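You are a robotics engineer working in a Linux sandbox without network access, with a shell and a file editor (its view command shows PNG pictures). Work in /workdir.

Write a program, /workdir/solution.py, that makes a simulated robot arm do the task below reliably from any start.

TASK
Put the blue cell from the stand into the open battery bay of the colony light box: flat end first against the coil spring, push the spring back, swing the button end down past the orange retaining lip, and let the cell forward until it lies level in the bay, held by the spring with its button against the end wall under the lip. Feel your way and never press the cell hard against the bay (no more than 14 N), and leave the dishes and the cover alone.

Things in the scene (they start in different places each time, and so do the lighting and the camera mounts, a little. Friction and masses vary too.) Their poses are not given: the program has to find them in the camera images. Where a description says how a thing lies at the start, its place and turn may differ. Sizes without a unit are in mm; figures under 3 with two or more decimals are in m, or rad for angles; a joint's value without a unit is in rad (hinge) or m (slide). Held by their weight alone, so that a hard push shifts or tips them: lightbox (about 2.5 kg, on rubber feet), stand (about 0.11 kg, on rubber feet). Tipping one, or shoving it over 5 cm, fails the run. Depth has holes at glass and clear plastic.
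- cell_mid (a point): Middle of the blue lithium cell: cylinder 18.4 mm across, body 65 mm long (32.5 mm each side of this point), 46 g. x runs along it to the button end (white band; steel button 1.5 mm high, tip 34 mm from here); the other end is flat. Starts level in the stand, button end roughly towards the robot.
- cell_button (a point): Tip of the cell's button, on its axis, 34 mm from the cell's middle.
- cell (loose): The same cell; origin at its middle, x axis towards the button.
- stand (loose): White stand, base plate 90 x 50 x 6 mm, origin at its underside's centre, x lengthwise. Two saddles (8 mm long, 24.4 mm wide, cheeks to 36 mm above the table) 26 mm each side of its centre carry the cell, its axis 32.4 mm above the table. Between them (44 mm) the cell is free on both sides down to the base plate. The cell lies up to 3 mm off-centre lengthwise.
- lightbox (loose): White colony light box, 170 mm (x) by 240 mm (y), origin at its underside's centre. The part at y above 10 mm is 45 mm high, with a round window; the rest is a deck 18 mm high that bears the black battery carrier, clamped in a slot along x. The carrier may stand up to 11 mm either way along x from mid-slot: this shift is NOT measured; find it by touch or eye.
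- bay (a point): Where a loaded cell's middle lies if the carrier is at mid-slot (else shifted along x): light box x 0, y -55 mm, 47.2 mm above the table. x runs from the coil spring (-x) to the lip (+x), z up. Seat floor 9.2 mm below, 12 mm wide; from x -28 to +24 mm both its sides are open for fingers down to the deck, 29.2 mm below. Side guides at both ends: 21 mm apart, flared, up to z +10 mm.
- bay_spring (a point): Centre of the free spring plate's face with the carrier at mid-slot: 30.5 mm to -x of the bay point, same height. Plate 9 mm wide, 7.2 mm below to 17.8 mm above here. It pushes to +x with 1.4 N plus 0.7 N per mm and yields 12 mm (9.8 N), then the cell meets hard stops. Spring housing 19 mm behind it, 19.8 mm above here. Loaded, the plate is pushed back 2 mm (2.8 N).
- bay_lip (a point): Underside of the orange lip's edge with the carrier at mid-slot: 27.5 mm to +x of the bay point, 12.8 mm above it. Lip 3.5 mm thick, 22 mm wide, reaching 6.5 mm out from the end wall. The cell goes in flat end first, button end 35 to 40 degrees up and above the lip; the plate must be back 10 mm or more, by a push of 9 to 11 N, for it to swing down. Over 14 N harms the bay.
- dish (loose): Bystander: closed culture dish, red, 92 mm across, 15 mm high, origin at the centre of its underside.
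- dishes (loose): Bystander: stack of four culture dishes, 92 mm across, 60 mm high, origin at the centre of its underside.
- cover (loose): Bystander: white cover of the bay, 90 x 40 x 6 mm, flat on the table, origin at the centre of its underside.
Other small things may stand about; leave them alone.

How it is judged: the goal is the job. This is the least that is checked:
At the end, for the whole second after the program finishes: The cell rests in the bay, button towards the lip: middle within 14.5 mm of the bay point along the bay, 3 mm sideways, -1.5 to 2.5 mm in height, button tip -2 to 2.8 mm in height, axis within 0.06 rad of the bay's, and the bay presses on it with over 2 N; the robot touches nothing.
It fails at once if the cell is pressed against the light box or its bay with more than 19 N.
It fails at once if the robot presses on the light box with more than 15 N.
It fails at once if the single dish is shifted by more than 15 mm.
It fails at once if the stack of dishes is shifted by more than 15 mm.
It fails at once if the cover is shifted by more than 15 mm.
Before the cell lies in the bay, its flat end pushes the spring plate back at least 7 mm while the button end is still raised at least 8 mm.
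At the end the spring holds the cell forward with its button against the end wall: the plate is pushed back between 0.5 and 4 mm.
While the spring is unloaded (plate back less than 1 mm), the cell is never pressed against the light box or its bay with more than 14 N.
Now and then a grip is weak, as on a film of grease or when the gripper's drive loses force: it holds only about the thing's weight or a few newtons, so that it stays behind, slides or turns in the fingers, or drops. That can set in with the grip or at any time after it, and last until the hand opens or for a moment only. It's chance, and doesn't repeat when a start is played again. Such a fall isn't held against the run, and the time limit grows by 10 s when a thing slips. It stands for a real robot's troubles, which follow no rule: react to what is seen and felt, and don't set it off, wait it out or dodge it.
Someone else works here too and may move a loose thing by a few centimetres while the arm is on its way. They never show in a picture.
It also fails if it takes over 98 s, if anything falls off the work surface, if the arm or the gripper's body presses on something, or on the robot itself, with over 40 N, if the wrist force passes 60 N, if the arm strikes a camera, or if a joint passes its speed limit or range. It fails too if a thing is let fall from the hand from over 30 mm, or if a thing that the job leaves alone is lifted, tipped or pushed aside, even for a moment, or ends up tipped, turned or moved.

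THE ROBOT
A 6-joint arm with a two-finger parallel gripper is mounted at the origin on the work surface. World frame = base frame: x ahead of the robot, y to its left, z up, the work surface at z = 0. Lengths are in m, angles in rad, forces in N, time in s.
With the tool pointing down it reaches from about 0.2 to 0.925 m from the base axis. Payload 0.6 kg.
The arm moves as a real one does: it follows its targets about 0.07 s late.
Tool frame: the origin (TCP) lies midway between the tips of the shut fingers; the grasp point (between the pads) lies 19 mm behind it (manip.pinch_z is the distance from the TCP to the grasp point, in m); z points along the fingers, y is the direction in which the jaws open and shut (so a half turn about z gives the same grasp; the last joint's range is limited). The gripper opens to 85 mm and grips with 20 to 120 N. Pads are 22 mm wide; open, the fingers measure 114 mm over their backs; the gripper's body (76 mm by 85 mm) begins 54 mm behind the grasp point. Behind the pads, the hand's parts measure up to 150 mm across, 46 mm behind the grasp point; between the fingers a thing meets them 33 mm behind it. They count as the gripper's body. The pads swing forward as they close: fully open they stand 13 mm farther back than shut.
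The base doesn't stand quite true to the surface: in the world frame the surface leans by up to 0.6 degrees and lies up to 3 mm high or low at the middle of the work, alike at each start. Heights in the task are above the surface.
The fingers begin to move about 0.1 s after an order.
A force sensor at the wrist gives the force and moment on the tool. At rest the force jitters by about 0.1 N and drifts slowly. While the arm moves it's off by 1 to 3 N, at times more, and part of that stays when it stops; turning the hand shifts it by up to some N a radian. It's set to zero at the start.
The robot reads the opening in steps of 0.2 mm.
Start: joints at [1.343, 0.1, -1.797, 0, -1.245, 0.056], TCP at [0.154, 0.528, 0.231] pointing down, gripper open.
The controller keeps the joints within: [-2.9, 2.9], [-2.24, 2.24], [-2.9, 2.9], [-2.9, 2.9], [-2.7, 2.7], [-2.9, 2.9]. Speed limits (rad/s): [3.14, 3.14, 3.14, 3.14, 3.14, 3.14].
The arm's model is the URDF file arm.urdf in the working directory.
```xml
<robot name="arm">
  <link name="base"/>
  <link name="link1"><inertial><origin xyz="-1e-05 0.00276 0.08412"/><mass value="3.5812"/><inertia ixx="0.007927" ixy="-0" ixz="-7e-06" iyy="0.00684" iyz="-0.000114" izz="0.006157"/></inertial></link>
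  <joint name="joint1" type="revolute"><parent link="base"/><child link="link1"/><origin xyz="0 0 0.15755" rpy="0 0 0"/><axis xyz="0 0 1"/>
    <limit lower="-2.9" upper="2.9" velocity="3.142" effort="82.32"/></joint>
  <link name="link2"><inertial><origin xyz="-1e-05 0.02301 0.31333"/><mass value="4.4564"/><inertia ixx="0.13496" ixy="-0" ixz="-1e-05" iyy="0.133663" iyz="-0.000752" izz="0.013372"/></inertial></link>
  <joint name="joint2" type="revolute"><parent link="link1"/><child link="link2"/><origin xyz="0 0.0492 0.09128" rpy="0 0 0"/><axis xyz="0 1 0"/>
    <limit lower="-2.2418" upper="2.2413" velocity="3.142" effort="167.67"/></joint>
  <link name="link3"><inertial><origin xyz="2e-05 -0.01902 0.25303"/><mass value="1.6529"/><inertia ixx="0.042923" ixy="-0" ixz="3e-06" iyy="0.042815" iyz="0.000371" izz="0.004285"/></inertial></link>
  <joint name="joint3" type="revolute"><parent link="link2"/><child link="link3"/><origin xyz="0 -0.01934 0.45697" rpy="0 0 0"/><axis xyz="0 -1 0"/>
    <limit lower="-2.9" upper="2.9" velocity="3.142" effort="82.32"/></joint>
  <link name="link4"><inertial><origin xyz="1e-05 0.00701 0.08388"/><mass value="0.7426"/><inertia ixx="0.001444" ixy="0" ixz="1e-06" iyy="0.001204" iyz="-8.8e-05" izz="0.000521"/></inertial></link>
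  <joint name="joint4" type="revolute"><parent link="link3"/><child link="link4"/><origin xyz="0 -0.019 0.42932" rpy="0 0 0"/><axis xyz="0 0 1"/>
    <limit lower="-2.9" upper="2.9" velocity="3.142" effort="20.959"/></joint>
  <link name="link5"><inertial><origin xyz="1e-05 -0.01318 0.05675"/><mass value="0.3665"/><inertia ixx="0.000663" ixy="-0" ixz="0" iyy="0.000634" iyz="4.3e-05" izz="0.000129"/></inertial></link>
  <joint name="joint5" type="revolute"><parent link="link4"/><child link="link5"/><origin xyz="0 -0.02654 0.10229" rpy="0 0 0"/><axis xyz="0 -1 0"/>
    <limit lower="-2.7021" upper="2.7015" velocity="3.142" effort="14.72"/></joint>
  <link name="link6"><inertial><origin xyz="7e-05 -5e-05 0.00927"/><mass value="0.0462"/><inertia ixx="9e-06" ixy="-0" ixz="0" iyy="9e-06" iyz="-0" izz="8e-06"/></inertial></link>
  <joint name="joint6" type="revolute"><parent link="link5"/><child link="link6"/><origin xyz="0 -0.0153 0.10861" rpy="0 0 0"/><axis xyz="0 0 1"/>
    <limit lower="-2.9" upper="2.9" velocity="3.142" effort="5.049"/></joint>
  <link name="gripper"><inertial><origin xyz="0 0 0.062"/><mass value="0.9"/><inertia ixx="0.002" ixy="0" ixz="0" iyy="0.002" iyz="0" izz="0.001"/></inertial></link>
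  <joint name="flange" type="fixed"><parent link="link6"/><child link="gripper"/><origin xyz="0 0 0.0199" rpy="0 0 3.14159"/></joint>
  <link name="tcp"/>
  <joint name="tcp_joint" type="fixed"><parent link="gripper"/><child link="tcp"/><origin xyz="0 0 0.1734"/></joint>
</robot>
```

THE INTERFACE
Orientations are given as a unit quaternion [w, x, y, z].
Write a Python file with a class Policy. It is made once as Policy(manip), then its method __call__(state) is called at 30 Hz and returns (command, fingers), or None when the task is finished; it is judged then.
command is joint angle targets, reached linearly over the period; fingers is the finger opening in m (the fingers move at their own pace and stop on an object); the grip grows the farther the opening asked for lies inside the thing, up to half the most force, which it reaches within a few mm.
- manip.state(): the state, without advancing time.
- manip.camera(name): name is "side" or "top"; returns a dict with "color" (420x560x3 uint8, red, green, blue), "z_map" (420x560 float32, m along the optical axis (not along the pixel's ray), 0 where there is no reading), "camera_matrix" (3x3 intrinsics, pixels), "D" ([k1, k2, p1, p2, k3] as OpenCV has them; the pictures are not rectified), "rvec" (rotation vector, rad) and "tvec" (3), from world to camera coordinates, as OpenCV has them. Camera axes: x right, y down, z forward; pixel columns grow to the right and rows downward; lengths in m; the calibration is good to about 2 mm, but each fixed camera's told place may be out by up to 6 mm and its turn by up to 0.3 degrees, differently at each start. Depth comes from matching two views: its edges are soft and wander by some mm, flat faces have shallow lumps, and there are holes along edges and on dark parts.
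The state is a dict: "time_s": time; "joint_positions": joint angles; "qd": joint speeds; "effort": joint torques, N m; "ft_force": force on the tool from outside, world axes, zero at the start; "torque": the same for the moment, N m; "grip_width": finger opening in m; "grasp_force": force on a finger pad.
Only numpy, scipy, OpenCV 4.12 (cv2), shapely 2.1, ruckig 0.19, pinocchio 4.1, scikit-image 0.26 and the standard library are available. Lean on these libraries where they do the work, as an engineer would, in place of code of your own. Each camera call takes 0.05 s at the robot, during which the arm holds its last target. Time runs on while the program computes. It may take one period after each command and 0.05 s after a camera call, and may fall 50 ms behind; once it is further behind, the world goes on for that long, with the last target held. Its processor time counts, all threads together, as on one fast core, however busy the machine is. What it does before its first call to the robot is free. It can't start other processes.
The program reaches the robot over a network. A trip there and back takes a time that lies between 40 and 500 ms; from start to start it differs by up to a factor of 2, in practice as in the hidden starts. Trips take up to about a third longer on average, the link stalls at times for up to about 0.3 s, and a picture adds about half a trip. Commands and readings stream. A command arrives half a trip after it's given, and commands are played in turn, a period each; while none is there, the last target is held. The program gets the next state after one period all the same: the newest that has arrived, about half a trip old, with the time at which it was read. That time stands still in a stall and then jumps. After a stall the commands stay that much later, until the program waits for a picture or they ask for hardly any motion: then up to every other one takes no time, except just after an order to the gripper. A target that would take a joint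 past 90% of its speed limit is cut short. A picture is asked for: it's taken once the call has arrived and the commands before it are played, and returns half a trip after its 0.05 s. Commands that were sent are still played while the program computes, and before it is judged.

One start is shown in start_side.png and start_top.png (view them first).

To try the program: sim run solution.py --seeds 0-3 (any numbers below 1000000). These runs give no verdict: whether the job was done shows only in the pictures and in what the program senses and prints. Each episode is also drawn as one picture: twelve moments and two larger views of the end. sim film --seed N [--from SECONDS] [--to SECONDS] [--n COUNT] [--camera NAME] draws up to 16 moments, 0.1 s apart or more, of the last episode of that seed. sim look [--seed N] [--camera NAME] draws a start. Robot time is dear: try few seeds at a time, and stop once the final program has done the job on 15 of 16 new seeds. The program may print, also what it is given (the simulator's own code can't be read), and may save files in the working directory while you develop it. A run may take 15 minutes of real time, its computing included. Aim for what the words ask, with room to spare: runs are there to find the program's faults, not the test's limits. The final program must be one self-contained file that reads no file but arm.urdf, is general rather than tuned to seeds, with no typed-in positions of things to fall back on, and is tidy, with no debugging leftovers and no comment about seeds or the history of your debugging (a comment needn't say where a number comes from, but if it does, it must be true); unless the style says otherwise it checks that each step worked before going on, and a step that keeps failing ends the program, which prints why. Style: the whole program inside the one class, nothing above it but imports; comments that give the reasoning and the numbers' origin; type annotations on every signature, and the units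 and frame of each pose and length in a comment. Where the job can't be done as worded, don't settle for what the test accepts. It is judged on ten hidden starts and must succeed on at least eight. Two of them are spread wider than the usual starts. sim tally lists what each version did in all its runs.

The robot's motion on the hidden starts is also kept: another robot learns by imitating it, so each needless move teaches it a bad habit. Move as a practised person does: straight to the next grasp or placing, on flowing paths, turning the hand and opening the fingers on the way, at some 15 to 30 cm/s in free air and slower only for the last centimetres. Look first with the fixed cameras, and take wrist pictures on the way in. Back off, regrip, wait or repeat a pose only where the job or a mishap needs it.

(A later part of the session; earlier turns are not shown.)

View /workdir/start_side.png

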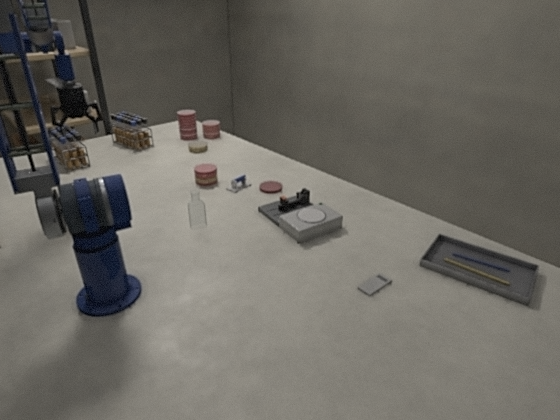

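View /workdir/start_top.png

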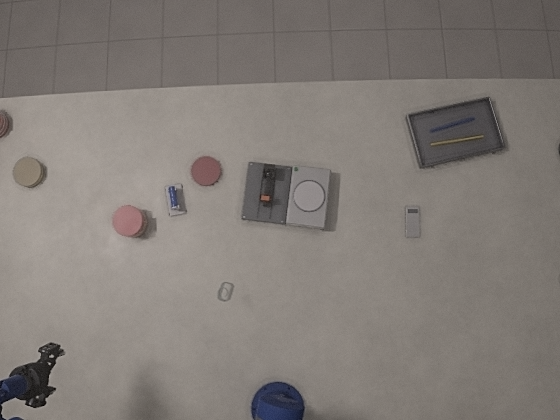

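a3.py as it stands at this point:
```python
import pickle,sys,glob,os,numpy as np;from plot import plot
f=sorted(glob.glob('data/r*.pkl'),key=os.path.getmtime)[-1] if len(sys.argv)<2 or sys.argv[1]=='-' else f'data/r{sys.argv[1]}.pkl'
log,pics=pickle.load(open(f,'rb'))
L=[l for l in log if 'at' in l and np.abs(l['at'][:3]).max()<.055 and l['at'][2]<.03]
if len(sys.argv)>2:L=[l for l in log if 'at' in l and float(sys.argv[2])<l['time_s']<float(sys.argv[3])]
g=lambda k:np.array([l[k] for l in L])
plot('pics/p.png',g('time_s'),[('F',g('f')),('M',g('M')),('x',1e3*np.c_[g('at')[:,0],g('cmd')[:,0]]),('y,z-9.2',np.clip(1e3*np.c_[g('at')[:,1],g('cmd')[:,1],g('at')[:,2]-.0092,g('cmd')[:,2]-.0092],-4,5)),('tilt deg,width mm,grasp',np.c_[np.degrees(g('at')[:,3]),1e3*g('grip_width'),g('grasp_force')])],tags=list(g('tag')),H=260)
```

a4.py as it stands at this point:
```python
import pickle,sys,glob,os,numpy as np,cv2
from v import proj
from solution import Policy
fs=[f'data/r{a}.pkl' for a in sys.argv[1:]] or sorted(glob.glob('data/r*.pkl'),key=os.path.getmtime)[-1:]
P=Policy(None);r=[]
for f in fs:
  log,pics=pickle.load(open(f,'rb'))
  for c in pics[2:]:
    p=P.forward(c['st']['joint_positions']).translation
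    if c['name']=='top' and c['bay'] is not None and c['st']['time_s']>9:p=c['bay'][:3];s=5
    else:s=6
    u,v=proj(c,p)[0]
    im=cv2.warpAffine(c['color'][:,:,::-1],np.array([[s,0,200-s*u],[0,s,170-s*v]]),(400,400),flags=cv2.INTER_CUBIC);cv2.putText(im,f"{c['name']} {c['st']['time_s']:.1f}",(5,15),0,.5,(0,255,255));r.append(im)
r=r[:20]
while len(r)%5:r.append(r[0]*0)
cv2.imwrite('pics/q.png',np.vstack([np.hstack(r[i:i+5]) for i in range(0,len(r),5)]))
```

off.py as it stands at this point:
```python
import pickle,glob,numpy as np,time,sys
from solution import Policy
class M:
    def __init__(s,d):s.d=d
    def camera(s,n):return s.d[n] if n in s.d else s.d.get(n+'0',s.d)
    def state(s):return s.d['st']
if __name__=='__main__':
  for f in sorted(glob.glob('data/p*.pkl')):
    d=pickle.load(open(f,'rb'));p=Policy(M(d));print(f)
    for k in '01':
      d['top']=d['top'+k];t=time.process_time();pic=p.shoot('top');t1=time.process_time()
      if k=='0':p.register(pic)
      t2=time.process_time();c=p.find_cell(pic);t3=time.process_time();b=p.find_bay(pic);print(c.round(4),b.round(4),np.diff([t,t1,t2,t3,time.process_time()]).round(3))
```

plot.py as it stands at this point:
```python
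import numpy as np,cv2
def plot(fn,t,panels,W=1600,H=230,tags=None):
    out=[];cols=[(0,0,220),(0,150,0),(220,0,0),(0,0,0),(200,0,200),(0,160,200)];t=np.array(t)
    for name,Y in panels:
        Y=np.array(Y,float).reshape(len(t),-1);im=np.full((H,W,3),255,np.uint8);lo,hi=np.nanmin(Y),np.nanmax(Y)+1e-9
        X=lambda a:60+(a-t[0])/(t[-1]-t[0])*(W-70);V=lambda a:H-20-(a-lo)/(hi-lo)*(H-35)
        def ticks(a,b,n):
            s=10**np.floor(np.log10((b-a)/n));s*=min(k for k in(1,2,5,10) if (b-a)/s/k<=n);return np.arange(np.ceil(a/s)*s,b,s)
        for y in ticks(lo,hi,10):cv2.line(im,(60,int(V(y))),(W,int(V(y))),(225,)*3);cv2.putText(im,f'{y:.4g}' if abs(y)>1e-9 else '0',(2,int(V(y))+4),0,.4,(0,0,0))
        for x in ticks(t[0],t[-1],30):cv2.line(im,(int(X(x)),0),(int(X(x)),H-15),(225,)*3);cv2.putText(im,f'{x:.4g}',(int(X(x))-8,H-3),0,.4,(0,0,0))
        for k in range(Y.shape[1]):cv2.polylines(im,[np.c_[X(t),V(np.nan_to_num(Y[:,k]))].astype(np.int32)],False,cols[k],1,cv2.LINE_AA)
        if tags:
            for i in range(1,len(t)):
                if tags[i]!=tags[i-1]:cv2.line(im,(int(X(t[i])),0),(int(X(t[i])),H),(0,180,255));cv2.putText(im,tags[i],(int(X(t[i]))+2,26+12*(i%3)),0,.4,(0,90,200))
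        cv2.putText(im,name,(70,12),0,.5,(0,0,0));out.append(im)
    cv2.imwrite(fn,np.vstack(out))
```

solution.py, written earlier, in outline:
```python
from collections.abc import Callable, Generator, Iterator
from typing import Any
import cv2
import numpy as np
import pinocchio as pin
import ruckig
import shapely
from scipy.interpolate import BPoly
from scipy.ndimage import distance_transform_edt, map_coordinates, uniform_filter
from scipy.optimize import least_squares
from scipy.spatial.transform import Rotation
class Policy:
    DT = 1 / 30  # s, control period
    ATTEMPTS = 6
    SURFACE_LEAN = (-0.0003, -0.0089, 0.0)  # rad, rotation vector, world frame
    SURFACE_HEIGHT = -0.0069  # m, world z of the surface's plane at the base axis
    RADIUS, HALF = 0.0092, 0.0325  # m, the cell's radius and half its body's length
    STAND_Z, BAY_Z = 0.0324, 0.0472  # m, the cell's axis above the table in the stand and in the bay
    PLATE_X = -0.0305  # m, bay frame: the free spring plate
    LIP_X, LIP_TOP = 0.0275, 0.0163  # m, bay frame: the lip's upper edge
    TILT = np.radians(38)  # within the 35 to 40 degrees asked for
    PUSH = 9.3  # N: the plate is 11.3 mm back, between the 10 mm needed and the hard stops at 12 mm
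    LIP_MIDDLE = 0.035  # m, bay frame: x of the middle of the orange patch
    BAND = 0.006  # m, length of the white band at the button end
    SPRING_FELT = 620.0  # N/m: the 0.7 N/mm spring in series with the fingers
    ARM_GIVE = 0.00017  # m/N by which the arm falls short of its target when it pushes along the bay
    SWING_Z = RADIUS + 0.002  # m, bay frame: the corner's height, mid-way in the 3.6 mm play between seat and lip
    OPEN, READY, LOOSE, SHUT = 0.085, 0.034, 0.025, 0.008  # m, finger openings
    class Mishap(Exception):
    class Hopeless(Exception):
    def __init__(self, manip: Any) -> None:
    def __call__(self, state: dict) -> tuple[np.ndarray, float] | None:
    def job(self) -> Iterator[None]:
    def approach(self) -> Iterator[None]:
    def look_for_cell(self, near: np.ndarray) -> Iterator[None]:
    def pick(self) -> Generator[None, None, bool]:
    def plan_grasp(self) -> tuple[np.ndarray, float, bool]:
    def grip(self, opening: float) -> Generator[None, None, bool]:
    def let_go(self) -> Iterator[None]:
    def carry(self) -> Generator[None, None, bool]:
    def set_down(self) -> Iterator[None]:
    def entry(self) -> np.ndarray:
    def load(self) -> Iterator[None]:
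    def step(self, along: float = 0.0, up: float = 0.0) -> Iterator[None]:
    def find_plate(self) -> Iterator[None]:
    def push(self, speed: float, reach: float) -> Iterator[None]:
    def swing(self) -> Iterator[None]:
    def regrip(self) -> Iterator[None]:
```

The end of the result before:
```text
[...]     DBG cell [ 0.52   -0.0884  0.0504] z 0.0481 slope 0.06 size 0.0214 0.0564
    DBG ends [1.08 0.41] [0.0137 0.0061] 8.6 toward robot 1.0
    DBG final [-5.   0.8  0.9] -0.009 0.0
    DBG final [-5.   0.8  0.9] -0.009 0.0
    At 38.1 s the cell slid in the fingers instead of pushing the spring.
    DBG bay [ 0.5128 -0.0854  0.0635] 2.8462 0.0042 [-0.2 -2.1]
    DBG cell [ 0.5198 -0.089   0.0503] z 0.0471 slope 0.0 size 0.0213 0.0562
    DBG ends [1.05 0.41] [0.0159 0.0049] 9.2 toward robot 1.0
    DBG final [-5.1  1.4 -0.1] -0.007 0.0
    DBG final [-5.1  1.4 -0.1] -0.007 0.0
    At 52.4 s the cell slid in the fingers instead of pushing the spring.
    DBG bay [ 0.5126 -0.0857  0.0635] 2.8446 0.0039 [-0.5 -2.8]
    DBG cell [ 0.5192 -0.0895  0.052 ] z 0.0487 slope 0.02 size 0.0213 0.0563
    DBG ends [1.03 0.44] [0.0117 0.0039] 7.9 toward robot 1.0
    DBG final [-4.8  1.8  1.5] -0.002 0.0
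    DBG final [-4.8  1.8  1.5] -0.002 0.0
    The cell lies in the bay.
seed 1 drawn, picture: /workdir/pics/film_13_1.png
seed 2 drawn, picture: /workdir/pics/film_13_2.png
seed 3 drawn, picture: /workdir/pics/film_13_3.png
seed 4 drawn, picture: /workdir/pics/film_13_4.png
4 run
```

```bash
cd /workdir; python3 a3.py 23709.95 9 21; cp pics/p.png pics/pa.png; python3 a3.py 23710.03 13 24.5; cp pics/p.png pics/pb.png;  python3 a3.py 23709.97 13 35; python3 a4.py 23709.68
python3 - <<'E'
import pickle
log,p=pickle.load(open('data/r23709.68.pkl','rb'))
for l in log:
    if 4.4<l['time_s']<6.2:print(round(l['time_s'],2),l['tag'],l['grip_width'],round(l['grasp_force'],1),l['fingers'],l['pose'][2].round(4),l['force'].round(1))
E
```

View /workdir/pics/pa.png

View /workdir/pics/pb.png

View /workdir/pics/p.png

View /workdir/pics/q.png

```text
4.42 pick/travel 0.061008 0.0 0.034 0.0713 [-0.6 -0.3  1.1]
4.45 pick/travel 0.056048 0.0 0.034 0.0677 [-1.2  0.   1.5]
4.47 pick/travel 0.052328 0.0 0.034 0.0646 [-0.9  0.2  1. ]
4.51 pick/travel 0.047368 0.0 0.034 0.0598 [-1.   0.9  1. ]
4.55 pick/travel 0.040920000000000005 0.0 0.034 0.0533 [0.9 0.4 1.4]
4.58 pick/travel 0.035712 0.0 0.034 0.0479 [-0.6 -0.7  1.1]
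4.6 pick/travel 0.034472 0.0 0.034 0.0451 [ 0.1 -0.5  1.2]
4.64 pick/travel 0.033976 0.0 0.034 0.0386 [ 0.4 -0.2  0.1]
4.67 pick/travel 0.033976 0.0 0.034 0.0337 [-0.4 -1.1 -0.8]
4.72 pick/travel 0.033976 0.0 0.034 0.0283 [-0.4 -0.5 -0.3]
4.74 pick/travel 0.033976 0.0 0.034 0.0255 [-0.1  0.3 -0.4]
4.78 pick/grip 0.033976 0.0 0.008 0.0219 [-1.  -0.4 -0.8]
4.81 pick/grip 0.033976 0.0 0.008 0.0204 [-0.9  0.3 -0.2]
4.85 pick/grip 0.033976 0.0 0.008 0.0188 [-0.6  0.1 -0. ]
4.88 pick/grip 0.033976 0.0 0.008 0.0184 [-0.7  0.   0. ]
4.92 pick/grip 0.033976 0.0 0.008 0.0184 [-1.1  0.   0.1]
4.94 pick/grip 0.033976 0.0 0.008 0.0184 [-0.7  0.1  0.4]
4.97 pick/grip 0.033976 0.0 0.008 0.0183 [-1.1 -0.2  0.2]
5.01 pick/grip 0.033976 0.0 0.008 0.0184 [-1.2 -0.1  0.3]
5.05 pick/grip 0.032488 0.0 0.008 0.0185 [-1.2  0.   0.2]
5.08 pick/grip 0.029264000000000002 0.0 0.008 0.0186 [-1.2  0.1  0.1]
5.11 pick/grip 0.024304000000000003 0.0 0.008 0.0188 [-0.9  0.1  0.3]
5.15 pick/grip 0.018104000000000002 0.0 0.008 0.0189 [-0.9  0.1  0.5]
5.17 carry/travel 0.015128 60.6 0.008 0.0191 [-2.9 -0.4  3.5]
5.22 carry/travel 0.015128 58.5 0.008 0.0192 [-1.2  0.3 -0.1]
5.25 carry/travel 0.015128 58.5 0.008 0.0192 [-1.1  0.4 -0.3]
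5.28 carry/travel 0.015128 58.5 0.008 0.0192 [-1.1  0.4 -0.3]
5.32 carry/travel 0.015128 58.5 0.008 0.0192 [-1.1  0.4  0. ]
5.34 carry/travel 0.015128 58.5 0.008 0.0192 [-1.   0.4 -0.2]
5.38 carry/travel 0.015128 58.5 0.008 0.0192 [-1.   0.3 -0.1]
5.42 carry/travel 0.015128 58.5 0.008 0.0192 [-0.9  0.4 -0.3]
5.44 carry/travel 0.016120000000000002 23.8 0.008 0.0192 [-1.   0.3 -0.3]
5.47 carry/travel 0.016616000000000002 10.0 0.008 0.0194 [-1.1  0.4 -0.4]
5.52 carry/travel 0.016864 6.3 0.008 0.0202 [-1.   0.8 -0.4]
5.54 carry/travel 0.016864 5.9 0.008 0.0211 [-0.2  0.8 -0.7]
5.58 carry/travel 0.016864 5.6 0.008 0.0233 [-0.7  0.9 -1.6]
5.62 carry/travel 0.016864 5.4 0.008 0.026 [-1.5  1.5 -1.5]
5.65 carry/travel 0.016864 5.0 0.008 0.0296 [-0.2  1.  -2.5]
5.67 carry/travel 0.016864 4.6 0.008 0.0317 [-0.7  0.3 -1.7]
5.71 carry/travel 0.013888000000000001 0.0 0.008 0.038 [-1.9  0.2 -2.8]
5.74 brake 0.009176 0.0 0.008 0.0439 [-1.6  1.6 -1. ]
5.78 brake 0.008184 0.0 0.008 0.0504 [-1.4  1.9 -1.1]
5.82 brake 0.007936 0.0 0.008 0.0591 [-2.4  1.4 -1.3]
5.84 brake 0.007936 0.0 0.008 0.0645 [-1.2  1.4  0.1]
5.88 brake 0.007936 0.0 0.008 0.0733 [-1.7  1.2 -0.3]
5.92 brake 0.007936 0.0 0.008 0.0799 [-2.7  2.1 -0.6]
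5.94 let_go 0.007936 0.0 0.025 0.0844 [-1.6  0.2 -0.2]
5.98 let_go 0.007936 0.0 0.025 0.0909 [-3.1 -1.7 -0.3]
6.02 let_go 0.007936 0.0 0.025 0.0953 [-0.7  0.6  0.9]
6.04 let_go 0.007936 0.0 0.025 0.0981 [-0.5 -1.7  1.5]
6.08 let_go 0.007936 0.0 0.025 0.1014 [ 0.7 -1.4  1.3]
6.12 let_go 0.007936 0.0 0.025 0.103 [-0.4 -0.1  0.7]
6.14 let_go 0.007936 0.0 0.025 0.1036 [-0.4 -0.1  0.8]
6.18 let_go 0.007936 0.0 0.025 0.1036 [-0.9 -0.2  0.4]
```

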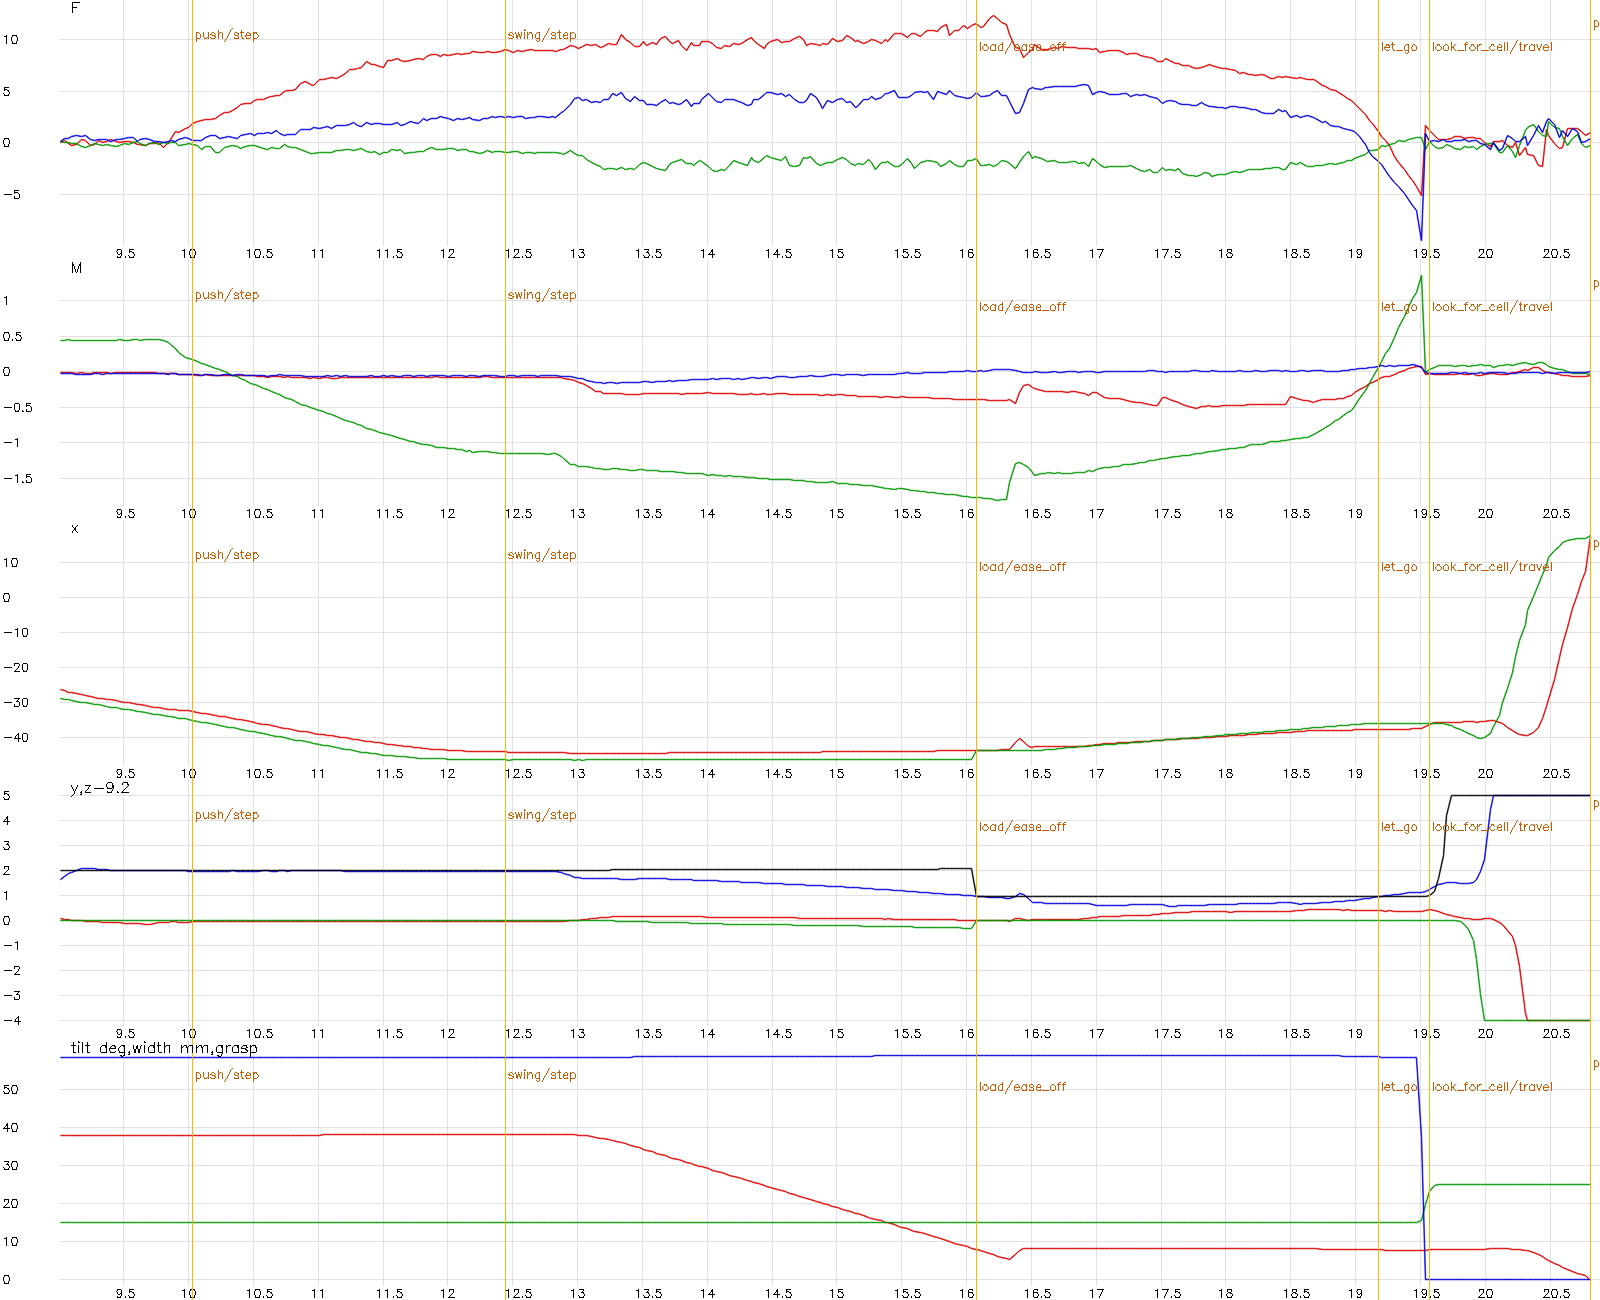

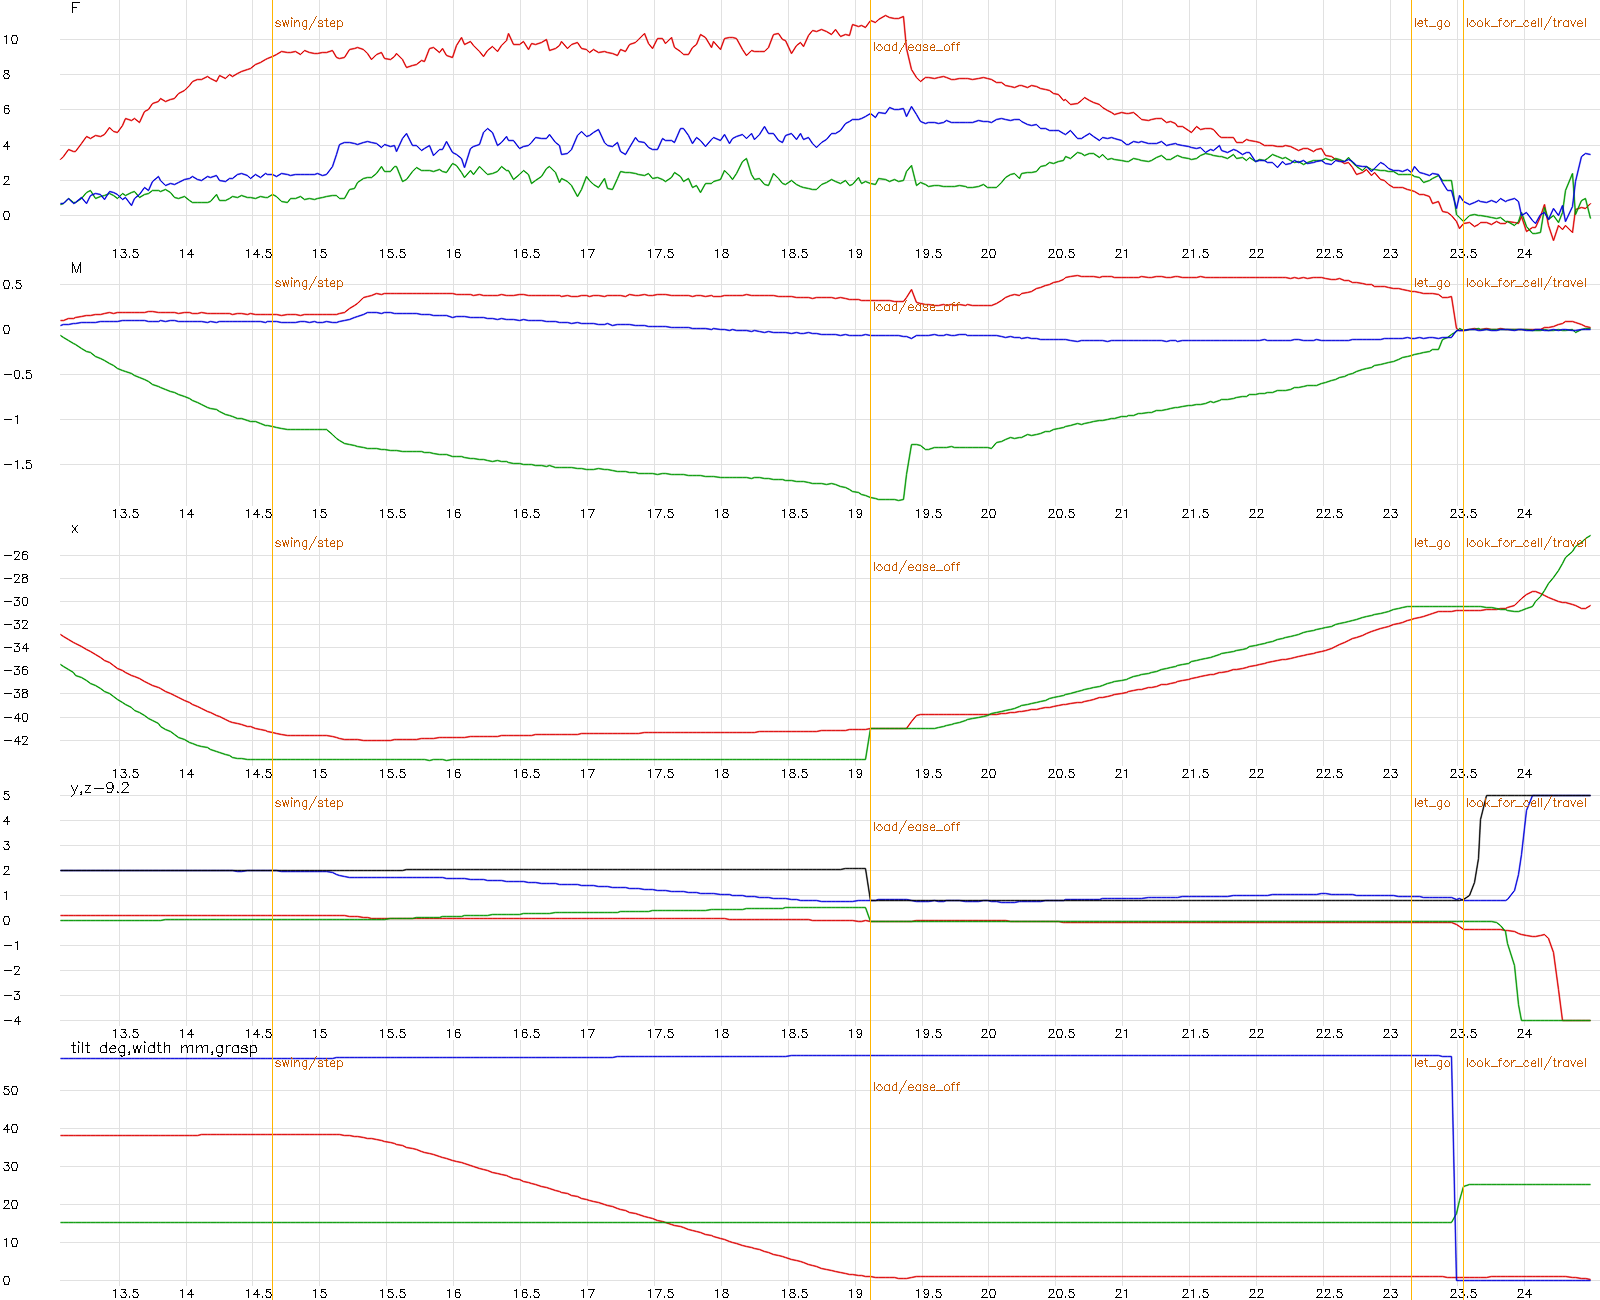

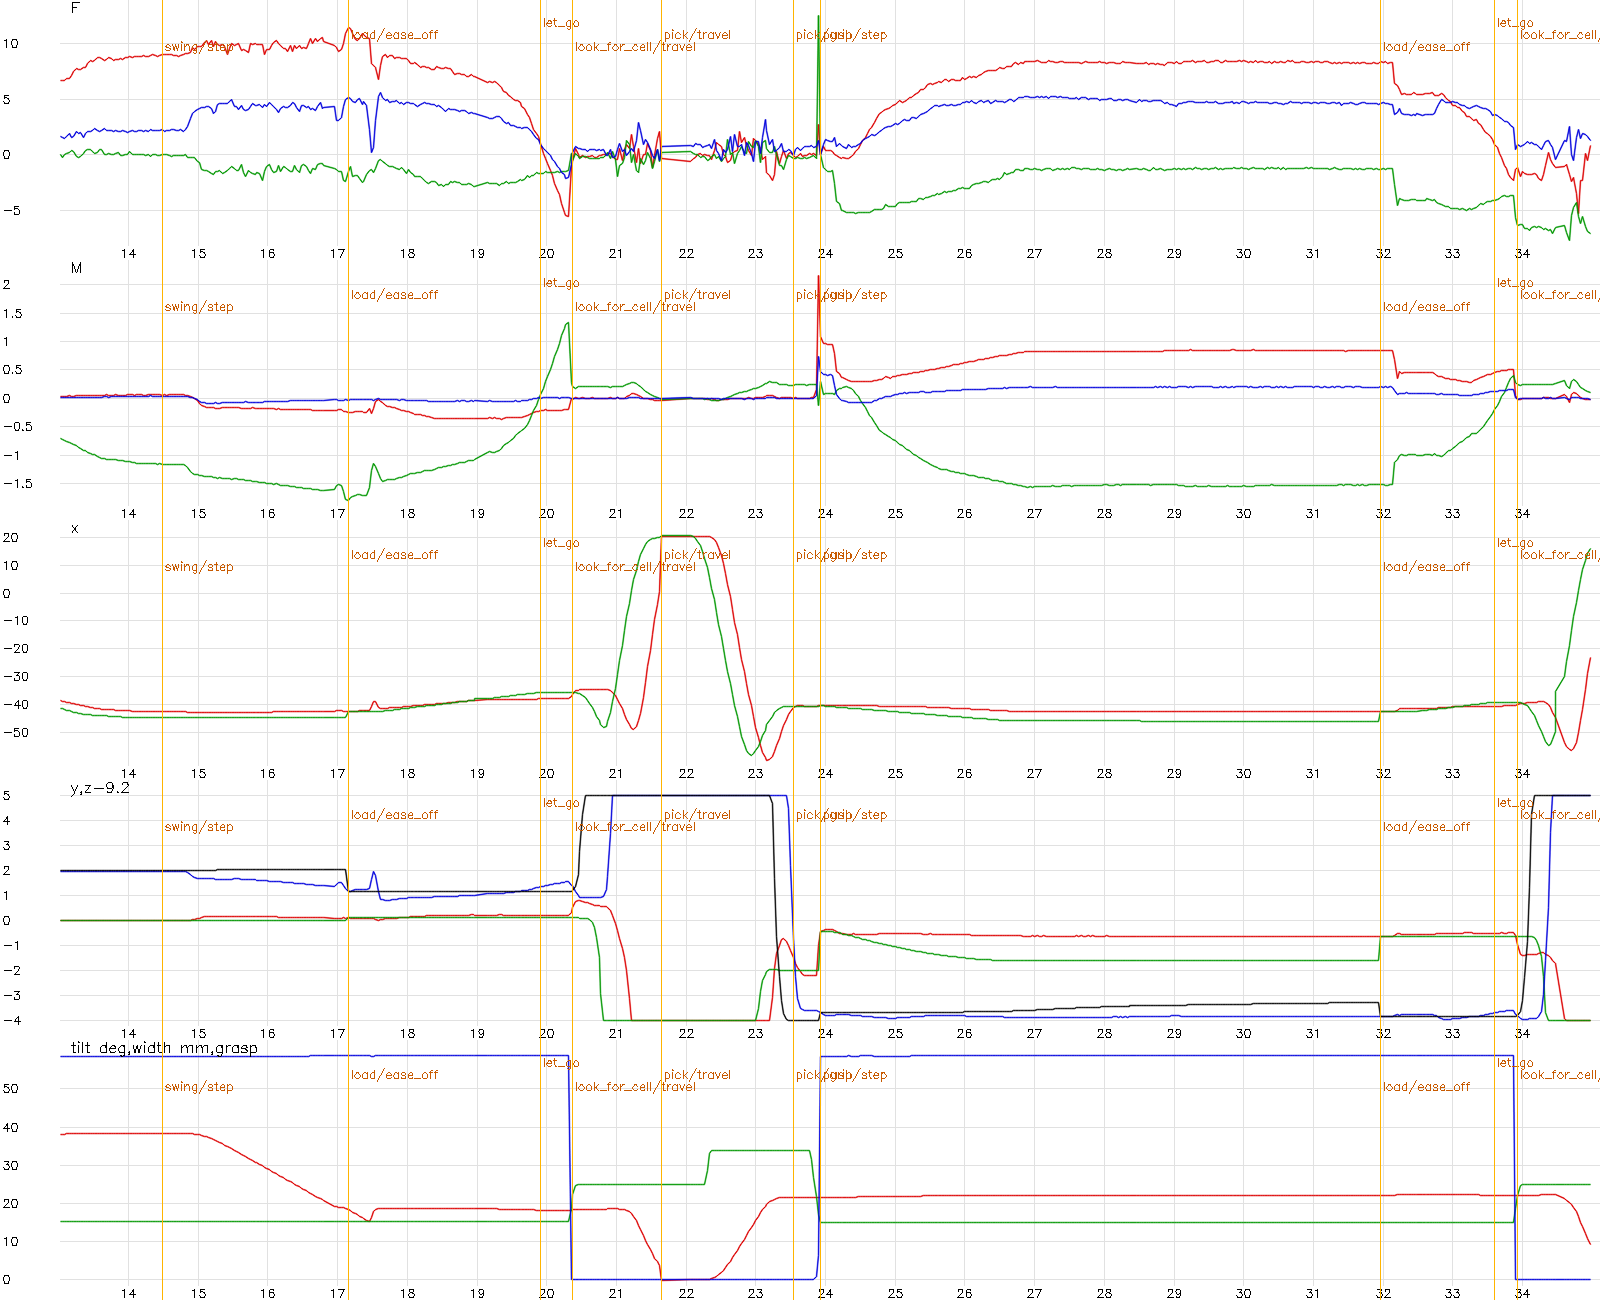

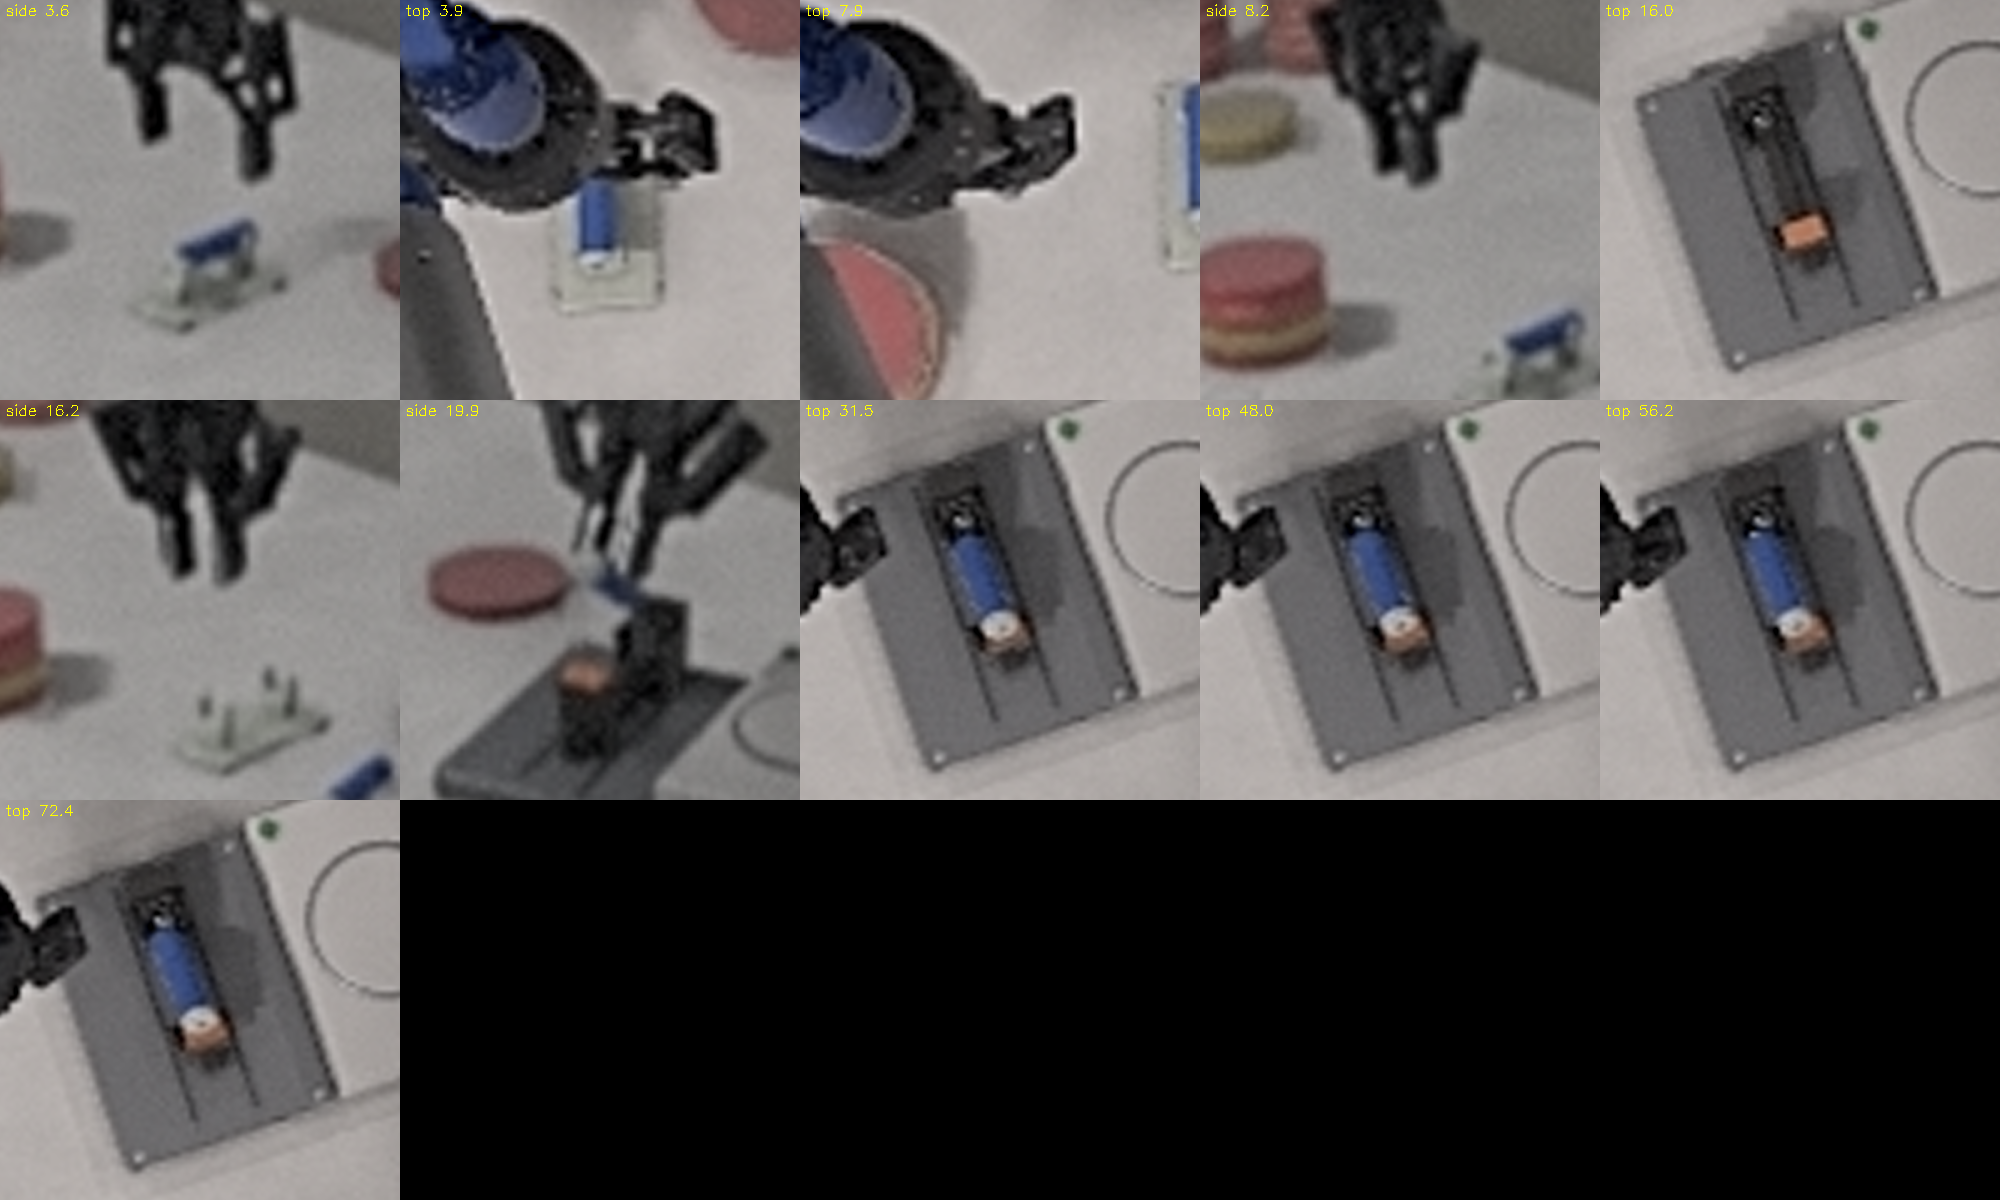

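```bash
cd /workdir; cat > a5.py <<'E'
import pickle,numpy as np,cv2
from solution import Policy
from off import M
from plot import plot
ids=['23167.66','23709.68','23709.97','23710.03','23709.95'];r=[];pan=[]
for i in ids:
    log,pics=pickle.load(open(f'data/r{i}.pkl','rb'))
    m=M(None);p=Policy(m)
    for c in [c for c in pics if c['name']=='top'][:2]:
        m.d=c;pic=p.shoot('top');px,n=p.hand_outline(pic);sh=p.hand_shift(pic);u,v=px.mean(0);s=4.5;A=np.array([[s,0,190-s*u],[0,s,190-s*v]])
        im=cv2.warpAffine(c['color'][:,:,::-1],A,(380,380),flags=cv2.INTER_CUBIC)
        for a in px+sh:cv2.circle(im,tuple(np.rint(A@np.r_[a,1]).astype(int)),1,(0,255,0),-1)
        r.append(im)
    for t in {'23709.97':[6.2],'23710.03':[6.4]}.get(i,[]):
        l=min(log,key=lambda l:abs(l['time_s']-t));b=pics[3]['bay'];ctr=b[:3]+p.axes(b[3])@[0,.055,-.047];print('TRIG',l['pose'].round(3),np.linalg.norm(l['pose'][:3]-ctr),np.linalg.norm((l['pose'][:3]-ctr)[:2]),np.linalg.norm(l['pose'][:3]-b[:3]))
    k=[j for j,l in enumerate(log) if l['tag'] in('push','load/find_plate','find_plate/step')][0]
    k2=[j for j,l in enumerate(log) if j>k and l['tag'] in('fwd','load/ease_off')][0]
    L=log[k+15:k2];g=lambda k:np.array([l[k] for l in L]);th=g('at')[:,3];f=g('f');My=g('M')[:,1]-np.median(g('M')[:8,1]);d=pics[-1]['depth'] if i=='23167.66' else (.0067 if i=='23709.68' else .013)
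    ps=th>.655;A=(np.cos(th)*f[:,0]+np.sin(th)*f[:,2]);B=.0325*(np.cos(th)*f[:,2]-np.sin(th)*f[:,0])
    co=np.linalg.lstsq(np.c_[A,np.ones(len(A))][ps],(B-My)[ps],rcond=None)[0];print('LEVER',co[0]+d+.0092,co[1],'M0',np.median(g('M')[:8,1]))
    h=.1933-d-.0092;My=My-.735*(np.sin(th)-np.sin(th[0]));x=-.0325*np.cos(th)+h*np.sin(th);z=-.0325*np.sin(th)-h*np.cos(th)
    fx=(My+x*f[:,2])/z;o=np.full((300,4),np.nan);o[:len(L)]=np.c_[fx,f[:,0],th*10,(-g('at')[:,0]*1e3-30)*.62][:300];pan.append((i,np.nan_to_num(o)))
cv2.imwrite('pics/q.png',np.vstack([np.hstack(r[0::2]),np.hstack(r[1::2])]))
plot('pics/p.png',np.arange(300)/30,pan)
E
python3 a5.py
```

View /workdir/pics/q.png

View /workdir/pics/p.png

```text
DBG reg top [-1.49 -2.85] 40 0.2
DBG reg top [-0.64 -2.26] 45 0.07
LEVER 0.19701358830544347 -0.022603570436409023 M0 0.48866550702313283
DBG reg top [-5.25  2.18] 61 0.19
DBG reg top [-4.26  1.59] 37 0.13
LEVER 0.20367951028015613 -0.0333679784619243 M0 0.45918650573135744
DBG reg top [-2.44 -2.76] 48 0.3
DBG reg top [-0.61 -3.23] 54 0.22
TRIG [0.553 0.08  0.124 2.88  0.408] 0.20815871957965576 0.16733372580274286 0.1383380960815011
LEVER 0.19636463293570505 0.0022296459378196454 M0 0.46142650021242027
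DBG reg top [0.99 0.01] 65 0.2
DBG reg top [ 1.64 -0.51] 35 0.19
TRIG [0.535 0.089 0.107 3.333 0.165] 0.31270498016430365 0.29406383507021905 0.24632573228802243
LEVER 0.19061172295977002 -0.015504486193518296 M0 0.4515954609550912
DBG reg top [-0.78  0.76] 68 0.24
DBG reg top [-0.05  1.25] 51 0.16
LEVER 0.1979167942323366 -0.04127319572286216 M0 0.44314329205435915
```

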